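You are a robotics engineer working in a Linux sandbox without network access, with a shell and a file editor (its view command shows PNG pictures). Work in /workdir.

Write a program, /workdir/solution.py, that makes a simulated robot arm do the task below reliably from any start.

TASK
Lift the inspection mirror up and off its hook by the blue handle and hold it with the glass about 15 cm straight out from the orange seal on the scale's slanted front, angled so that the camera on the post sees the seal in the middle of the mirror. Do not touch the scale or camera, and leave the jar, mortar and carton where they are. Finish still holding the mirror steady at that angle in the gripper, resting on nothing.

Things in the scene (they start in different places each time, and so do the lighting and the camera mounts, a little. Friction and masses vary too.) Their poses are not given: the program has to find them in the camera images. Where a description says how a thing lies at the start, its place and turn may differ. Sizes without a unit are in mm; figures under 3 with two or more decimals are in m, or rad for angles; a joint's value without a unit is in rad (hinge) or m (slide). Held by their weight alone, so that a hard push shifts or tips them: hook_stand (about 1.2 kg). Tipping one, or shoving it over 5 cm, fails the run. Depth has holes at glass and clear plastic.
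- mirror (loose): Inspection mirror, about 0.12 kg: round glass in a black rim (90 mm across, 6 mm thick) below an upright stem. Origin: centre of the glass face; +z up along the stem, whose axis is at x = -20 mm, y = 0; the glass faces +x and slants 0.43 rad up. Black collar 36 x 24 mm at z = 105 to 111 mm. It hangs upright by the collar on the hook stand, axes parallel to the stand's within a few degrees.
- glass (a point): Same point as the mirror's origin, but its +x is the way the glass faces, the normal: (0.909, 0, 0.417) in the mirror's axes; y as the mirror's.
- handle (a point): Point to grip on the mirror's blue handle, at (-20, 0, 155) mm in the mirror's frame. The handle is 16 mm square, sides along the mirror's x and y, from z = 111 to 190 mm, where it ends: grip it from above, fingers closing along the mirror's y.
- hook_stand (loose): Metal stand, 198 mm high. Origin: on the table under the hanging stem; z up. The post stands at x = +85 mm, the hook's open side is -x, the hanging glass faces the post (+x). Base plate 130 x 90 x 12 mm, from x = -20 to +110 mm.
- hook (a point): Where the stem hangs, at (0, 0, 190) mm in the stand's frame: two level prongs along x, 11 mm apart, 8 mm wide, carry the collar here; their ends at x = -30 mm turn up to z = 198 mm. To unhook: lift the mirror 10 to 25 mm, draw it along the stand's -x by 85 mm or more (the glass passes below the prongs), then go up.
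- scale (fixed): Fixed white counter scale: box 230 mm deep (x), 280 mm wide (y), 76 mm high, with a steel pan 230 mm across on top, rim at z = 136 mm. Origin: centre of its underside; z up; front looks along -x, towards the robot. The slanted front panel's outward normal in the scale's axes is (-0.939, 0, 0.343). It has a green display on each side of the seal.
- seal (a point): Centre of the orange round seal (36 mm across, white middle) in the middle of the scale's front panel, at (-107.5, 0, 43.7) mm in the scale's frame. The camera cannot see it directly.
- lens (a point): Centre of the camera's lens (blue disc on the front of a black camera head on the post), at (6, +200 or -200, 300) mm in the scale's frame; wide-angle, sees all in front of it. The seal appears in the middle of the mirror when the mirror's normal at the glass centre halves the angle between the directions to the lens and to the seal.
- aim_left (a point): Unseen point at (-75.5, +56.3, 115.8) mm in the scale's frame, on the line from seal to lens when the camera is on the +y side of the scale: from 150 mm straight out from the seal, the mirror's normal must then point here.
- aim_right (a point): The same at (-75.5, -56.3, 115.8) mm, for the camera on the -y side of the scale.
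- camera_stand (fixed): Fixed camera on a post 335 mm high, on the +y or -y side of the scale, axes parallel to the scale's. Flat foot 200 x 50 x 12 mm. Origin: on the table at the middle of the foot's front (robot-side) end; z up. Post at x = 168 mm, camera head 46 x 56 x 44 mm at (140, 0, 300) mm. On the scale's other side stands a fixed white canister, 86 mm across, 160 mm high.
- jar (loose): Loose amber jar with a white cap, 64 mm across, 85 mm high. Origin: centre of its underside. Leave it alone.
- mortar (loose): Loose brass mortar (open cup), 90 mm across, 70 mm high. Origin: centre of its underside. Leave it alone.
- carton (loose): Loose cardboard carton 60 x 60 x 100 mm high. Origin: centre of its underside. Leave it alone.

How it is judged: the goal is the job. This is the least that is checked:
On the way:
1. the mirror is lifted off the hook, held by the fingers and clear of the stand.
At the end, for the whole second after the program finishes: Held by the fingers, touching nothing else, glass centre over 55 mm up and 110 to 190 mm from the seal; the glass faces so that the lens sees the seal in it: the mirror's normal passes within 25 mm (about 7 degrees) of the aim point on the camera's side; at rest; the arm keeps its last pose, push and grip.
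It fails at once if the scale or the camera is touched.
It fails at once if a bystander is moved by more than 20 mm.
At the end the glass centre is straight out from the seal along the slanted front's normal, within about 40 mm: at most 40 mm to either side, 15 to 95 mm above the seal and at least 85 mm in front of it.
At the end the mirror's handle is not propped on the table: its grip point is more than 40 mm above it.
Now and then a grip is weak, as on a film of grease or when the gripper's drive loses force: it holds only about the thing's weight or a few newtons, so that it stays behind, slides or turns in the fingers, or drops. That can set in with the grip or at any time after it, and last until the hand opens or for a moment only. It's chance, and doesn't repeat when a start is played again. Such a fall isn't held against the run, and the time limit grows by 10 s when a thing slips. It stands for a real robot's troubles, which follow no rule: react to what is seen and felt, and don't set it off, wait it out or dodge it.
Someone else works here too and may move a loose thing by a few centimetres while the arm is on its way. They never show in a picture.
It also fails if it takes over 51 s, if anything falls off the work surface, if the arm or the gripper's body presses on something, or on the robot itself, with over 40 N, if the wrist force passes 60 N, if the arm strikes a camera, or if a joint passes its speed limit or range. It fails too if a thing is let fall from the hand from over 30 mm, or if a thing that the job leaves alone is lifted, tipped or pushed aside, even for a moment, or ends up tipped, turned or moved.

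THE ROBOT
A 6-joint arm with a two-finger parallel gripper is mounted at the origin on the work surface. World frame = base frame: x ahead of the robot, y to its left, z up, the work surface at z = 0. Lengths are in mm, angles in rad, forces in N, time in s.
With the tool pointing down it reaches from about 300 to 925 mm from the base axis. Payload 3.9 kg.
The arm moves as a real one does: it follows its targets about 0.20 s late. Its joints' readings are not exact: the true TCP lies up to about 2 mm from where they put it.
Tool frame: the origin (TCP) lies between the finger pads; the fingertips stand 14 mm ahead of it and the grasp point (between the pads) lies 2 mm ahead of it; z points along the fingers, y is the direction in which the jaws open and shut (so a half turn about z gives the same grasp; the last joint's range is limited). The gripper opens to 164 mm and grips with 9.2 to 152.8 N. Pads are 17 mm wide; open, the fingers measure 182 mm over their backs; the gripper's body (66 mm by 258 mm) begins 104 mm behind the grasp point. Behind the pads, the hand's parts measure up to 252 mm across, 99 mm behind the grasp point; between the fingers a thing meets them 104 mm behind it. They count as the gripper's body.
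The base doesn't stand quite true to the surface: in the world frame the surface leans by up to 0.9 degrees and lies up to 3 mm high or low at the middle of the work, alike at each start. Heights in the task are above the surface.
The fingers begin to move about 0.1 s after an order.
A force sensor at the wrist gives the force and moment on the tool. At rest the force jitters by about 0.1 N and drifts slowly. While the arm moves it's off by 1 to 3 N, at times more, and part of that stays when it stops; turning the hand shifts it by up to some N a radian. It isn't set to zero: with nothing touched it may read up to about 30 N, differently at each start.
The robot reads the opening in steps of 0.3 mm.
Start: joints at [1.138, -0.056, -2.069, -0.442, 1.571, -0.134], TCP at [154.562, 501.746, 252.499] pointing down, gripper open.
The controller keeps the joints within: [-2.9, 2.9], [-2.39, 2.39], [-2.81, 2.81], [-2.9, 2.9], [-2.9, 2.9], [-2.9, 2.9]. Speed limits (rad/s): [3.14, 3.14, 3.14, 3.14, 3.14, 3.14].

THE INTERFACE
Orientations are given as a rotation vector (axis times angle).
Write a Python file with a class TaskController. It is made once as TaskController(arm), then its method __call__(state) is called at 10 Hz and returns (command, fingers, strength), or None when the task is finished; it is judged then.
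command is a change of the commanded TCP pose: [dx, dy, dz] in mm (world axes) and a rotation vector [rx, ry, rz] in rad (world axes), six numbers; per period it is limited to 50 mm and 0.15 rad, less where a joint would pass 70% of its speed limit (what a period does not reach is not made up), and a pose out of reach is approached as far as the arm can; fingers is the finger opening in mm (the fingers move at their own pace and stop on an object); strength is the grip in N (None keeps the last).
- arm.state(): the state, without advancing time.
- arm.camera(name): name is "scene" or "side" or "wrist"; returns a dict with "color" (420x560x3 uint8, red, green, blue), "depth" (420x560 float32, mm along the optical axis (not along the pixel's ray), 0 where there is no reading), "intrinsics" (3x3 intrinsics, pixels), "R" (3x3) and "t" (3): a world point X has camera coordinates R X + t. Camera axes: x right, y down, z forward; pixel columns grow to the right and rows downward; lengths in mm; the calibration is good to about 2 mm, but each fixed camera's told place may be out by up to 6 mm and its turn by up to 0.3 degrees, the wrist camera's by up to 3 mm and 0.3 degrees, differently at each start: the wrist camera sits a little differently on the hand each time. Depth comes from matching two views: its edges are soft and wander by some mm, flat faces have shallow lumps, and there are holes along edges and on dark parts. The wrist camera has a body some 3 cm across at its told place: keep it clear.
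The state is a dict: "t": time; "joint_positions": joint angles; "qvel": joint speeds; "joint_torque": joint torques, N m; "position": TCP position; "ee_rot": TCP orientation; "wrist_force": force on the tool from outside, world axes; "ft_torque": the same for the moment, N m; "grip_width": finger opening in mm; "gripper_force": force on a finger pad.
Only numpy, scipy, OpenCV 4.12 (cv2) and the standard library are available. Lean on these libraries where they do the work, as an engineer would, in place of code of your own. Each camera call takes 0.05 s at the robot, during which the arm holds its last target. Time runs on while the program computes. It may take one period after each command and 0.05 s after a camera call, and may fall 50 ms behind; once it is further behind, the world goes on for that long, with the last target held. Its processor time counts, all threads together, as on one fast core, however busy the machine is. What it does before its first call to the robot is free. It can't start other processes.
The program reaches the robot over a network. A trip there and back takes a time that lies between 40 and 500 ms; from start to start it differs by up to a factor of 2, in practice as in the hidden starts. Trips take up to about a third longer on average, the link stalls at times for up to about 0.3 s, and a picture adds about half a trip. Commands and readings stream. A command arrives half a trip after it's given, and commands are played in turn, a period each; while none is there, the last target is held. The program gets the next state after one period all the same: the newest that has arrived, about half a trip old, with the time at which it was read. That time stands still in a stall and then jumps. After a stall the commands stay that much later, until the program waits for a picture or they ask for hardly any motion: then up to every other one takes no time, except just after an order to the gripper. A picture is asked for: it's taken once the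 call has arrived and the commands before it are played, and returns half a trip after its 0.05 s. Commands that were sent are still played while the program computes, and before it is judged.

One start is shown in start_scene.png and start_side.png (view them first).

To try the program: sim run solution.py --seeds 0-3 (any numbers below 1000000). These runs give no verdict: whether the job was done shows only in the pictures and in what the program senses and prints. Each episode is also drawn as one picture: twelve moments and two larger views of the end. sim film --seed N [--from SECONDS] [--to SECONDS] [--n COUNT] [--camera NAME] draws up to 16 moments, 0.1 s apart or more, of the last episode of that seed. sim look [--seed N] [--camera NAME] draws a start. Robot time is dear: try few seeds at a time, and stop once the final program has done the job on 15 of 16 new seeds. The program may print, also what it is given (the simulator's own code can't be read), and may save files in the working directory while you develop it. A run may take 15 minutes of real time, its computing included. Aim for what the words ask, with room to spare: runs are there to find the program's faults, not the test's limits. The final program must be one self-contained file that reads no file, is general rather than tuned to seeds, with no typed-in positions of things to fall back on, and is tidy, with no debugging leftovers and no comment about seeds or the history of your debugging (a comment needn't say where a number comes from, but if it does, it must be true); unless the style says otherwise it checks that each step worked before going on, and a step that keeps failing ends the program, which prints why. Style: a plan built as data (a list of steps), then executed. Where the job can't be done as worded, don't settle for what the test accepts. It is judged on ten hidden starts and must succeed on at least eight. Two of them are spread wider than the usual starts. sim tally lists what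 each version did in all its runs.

View /workdir/start_scene.png

View /workdir/start_side.png

```bash
cd /workdir; ls -la; sim --help; sim run --help; sim look --help; nproc; python3 -c "import matplotlib; print(matplotlib.__version__)"
```

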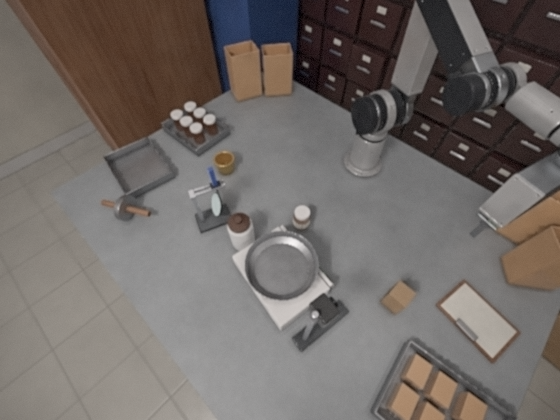

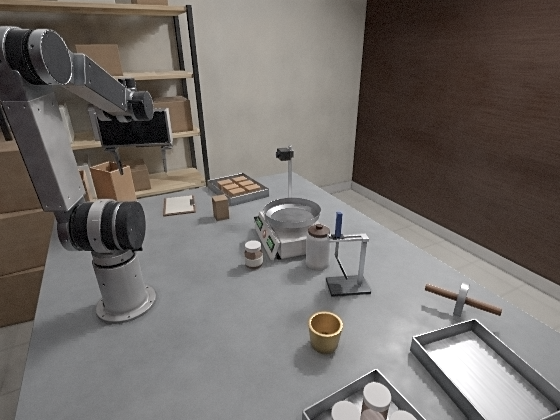

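```text
total 640
drwxr-xr-x  3 agent agent   4096 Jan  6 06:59 .
drwxr-xr-x 23 root  root    4096 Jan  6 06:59 ..
drwxr-xr-x  2 agent agent   4096 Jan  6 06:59 pics
-rw-r--r--  1 agent agent 304183 Jan  1  1970 start_scene.png
-rw-r--r--  1 agent agent 335451 Jan  1  1970 start_side.png
usage: sim [-h] {run,look,film,tally} ...

positional arguments:
  {run,look,film,tally}

options:
  -h, --help            show this help message and exit
usage: sim run [-h] [--seeds SEEDS] [--film] program

positional arguments:
  program

options:
  -h, --help     show this help message and exit
  --seeds SEEDS
  --film
usage: sim look [-h] [--seed SEED] [--camera CAMERA]

options:
  -h, --help       show this help message and exit
  --seed SEED
  --camera CAMERA
4
Traceback (most recent call last):
  File "<string>", line 1, in <module>
    import matplotlib; print(matplotlib.__version__)
    ^^^^^^^^^^^^^^^^^
ModuleNotFoundError: No module named 'matplotlib'
```

```bash
cd /workdir; for s in 1 2 3 4 5 6; do sim look --seed $s --camera scene; done; sim look --seed 1 --camera wrist; ls pics; sim film --help; python3 -c "import cv2,scipy,numpy; print(cv2.__version__,scipy.__version__,numpy.__version__)"
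```

```text
picture: /workdir/pics/look_1.png
picture: /workdir/pics/look_2.png
picture: /workdir/pics/look_3.png
picture: /workdir/pics/look_4.png
picture: /workdir/pics/look_5.png
picture: /workdir/pics/look_6.png
picture: /workdir/pics/look_7.png
look_1.png
look_2.png
look_3.png
look_4.png
look_5.png
look_6.png
look_7.png
usage: sim film [-h] [--seed SEED] [--from START] [--to STOP] [--n N]
                [--camera CAMERA]

options:
  -h, --help       show this help message and exit
  --seed SEED
  --from START
  --to STOP
  --n N
  --camera CAMERA
4.12.0 1.16.1 2.3.5
```

```bash
cd /workdir; python3 -c "
import cv2,numpy as np
im=[cv2.imread(f'pics/look_{i}.png') for i in range(1,8)]
print([i.shape for i in im])
cv2.imwrite('m.png',np.vstack([np.hstack(im[:3]),np.hstack(im[3:6])]))"
```

View /workdir/m.png

View /workdir/pics/look_7.png

```text
[(420, 560, 3), (420, 560, 3), (420, 560, 3), (420, 560, 3), (420, 560, 3), (420, 560, 3), (420, 560, 3)]
```

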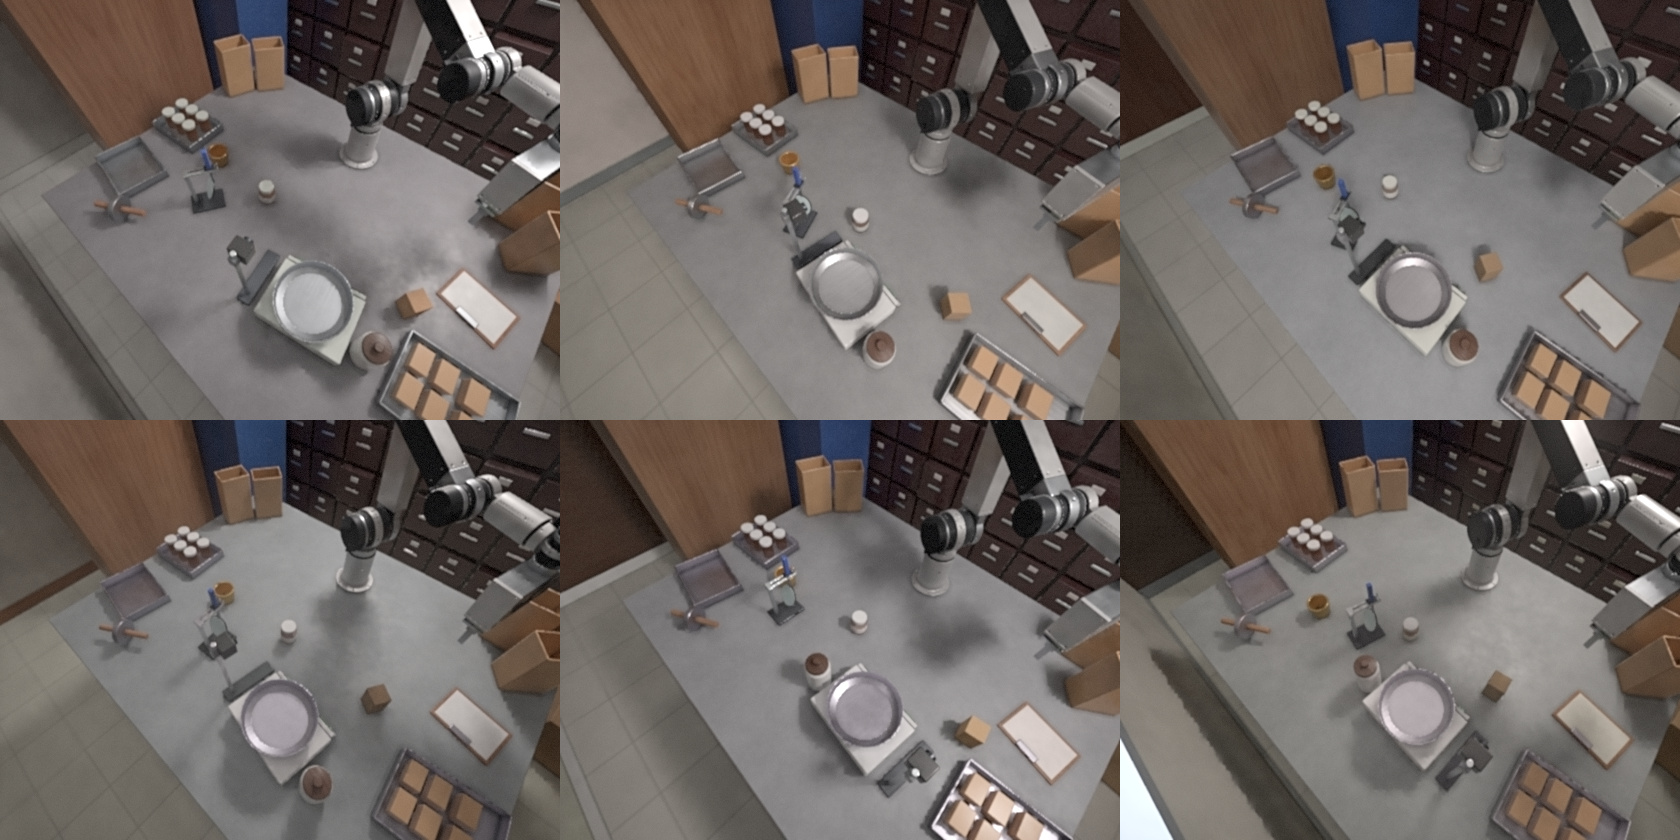

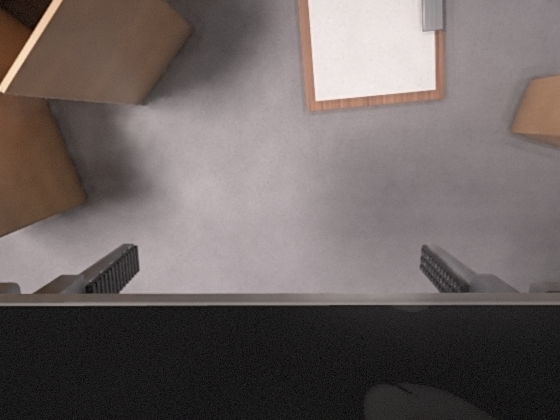

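```bash
cd /workdir; mkdir -p data; cat > cap.py <<'E'
import numpy as np, pickle, os, time
class TaskController:
    def __init__(s, arm):
        s.arm=arm
    def __call__(s, st):
        d={'state':st}
        for n in ('scene','side','wrist'):
            d[n]=s.arm.camera(n); print(n, s.arm.state()['t'])
        print(st)
        k=len(os.listdir('/workdir/data'))
        pickle.dump(d,open(f'/workdir/data/start_{k}.pkl','wb'))
        return None
E
sim run cap.py --seeds 0-3; ls data pics
```

```text
seed 0: ran (1.67 s)
  peaks (forces smoothed over 0.04 s; joint_speed as a share of its limit): {'wrist_N': 0.04, 'joint_speed': 0.0}
  printed:
    scene 0.0917
    side 0.2167
    wrist 0.3583
    {'t': 0.0, 'joint_positions': array([ 1.13779597, -0.05623007, -2.06895481, -0.44137104,  1.57079777,
           -0.13420816]), 'qvel': array([ 0.00137149, -0.00124633, -0.00275584, -0.00102768, -0.00200459,
           -0.00020632]), 'joint_torque': array([ 8.88362402e-02, -3.08405297e+01,  3.33726800e+01, -7.84120939e+00,
            1.51350735e-02,  3.10926732e-03]), 'position': array([154.50146584, 501.60871353, 252.3374892 ]), 'ee_rot': array([ 2.52712396e+00,  1.86589706e+00, -7.68599176e-04]), 'wrist_force': array([  4.74986226,   9.27124814, -15.53839924]), 'ft_torque': array([ 0.23698333, -0.28893181, -0.09915269]), 'gripper_force': 0.0, 'grip_width': 164.021}
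seed 1: ran (1.67 s)
  peaks (forces smoothed over 0.04 s; joint_speed as a share of its limit): {'wrist_N': 0.04, 'joint_speed': 0.0}
  printed:
    scene 0.1
    side 0.2333
    wrist 0.35
    {'t': 0.0, 'joint_positions': array([ 1.13779981, -0.05622655, -2.06896016, -0.44137486,  1.57079885,
           -0.13419801]), 'qvel': array([-5.19629590e-04,  8.67769690e-05, -2.35250074e-03, -3.33576740e-06,
            3.25779539e-03,  2.17983131e-03]), 'joint_torque': array([ 9.04907349e-02, -3.08505344e+01,  3.33764561e+01, -7.84007634e+00,
            2.35660099e-02,  7.16232667e-03]), 'position': array([154.49869288, 501.60822705, 252.33359703]), 'ee_rot': array([ 2.52712865e+00,  1.86588820e+00, -7.76370926e-04]), 'wrist_force': array([ 1.41987697, -8.73729816, -4.00405446]), 'ft_torque': array([-0.09319405,  0.03447572, -0.09706911]), 'gripper_force': 0.0, 'grip_width': 164.021}
seed 2: ran (1.77 s)
  peaks (forces smoothed over 0.04 s; joint_speed as a share of its limit): {'wrist_N': 0.04, 'joint_speed': 0.0}
  printed:
    scene 0.2083
    side 0.3333
    wrist 0.45
    {'t': 0.0, 'joint_positions': array([ 1.13780497, -0.05622642, -2.06895769, -0.4413714 ,  1.57079467,
           -0.13419493]), 'qvel': array([-0.00086066, -0.00162064,  0.00172181,  0.00109717,  0.0019327 ,
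           -0.00221717]), 'joint_torque': array([ 8.88636487e-02, -3.08572597e+01,  3.33723818e+01, -7.84136148e+00,
            1.58273665e-02, -5.43837708e-03]), 'position': array([154.49723999, 501.60859026, 252.33410116]), 'ee_rot': array([ 2.52712332e+00,  1.86588834e+00, -7.74762484e-04]), 'wrist_force': array([ -0.35386528,  -3.41270257, -13.30768805]), 'ft_torque': array([ 0.10505691,  0.18664474, -0.04954678]), 'gripper_force': 0.0, 'grip_width': 164.021}
seed 3: ran (1.72 s)
  peaks (forces smoothed over 0.04 s; joint_speed as a share of its limit): {'wrist_N': 0.04, 'joint_speed': 0.0}
  printed:
    scene 0.1167
    side 0.25
    wrist 0.4
    {'t': 0.0, 'joint_positions': array([ 1.13780125, -0.05622711, -2.06896153, -0.44137184,  1.57080402,
           -0.13420003]), 'qvel': array([-0.00131102,  0.00097108,  0.00028205,  0.00164154, -0.00026458,
           -0.00157496]), 'joint_torque': array([ 8.24779727e-02, -3.08685589e+01,  3.33706630e+01, -7.83280189e+00,
            1.94276674e-02, -1.03667716e-03]), 'position': array([154.49598298, 501.60774203, 252.33247182]), 'ee_rot': array([ 2.52712758e+00,  1.86589418e+00, -7.85554168e-04]), 'wrist_force': array([ 4.34529667, -0.07578303,  0.29190145]), 'ft_torque': array([-0.00484351, -0.05585423, -0.02702716]), 'gripper_force': 0.0, 'grip_width': 164.021}
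4 run
data:
start_0.pkl
start_1.pkl
start_2.pkl
start_3.pkl

pics:
look_1.png
look_2.png
look_3.png
look_4.png
look_5.png
look_6.png
look_7.png
```

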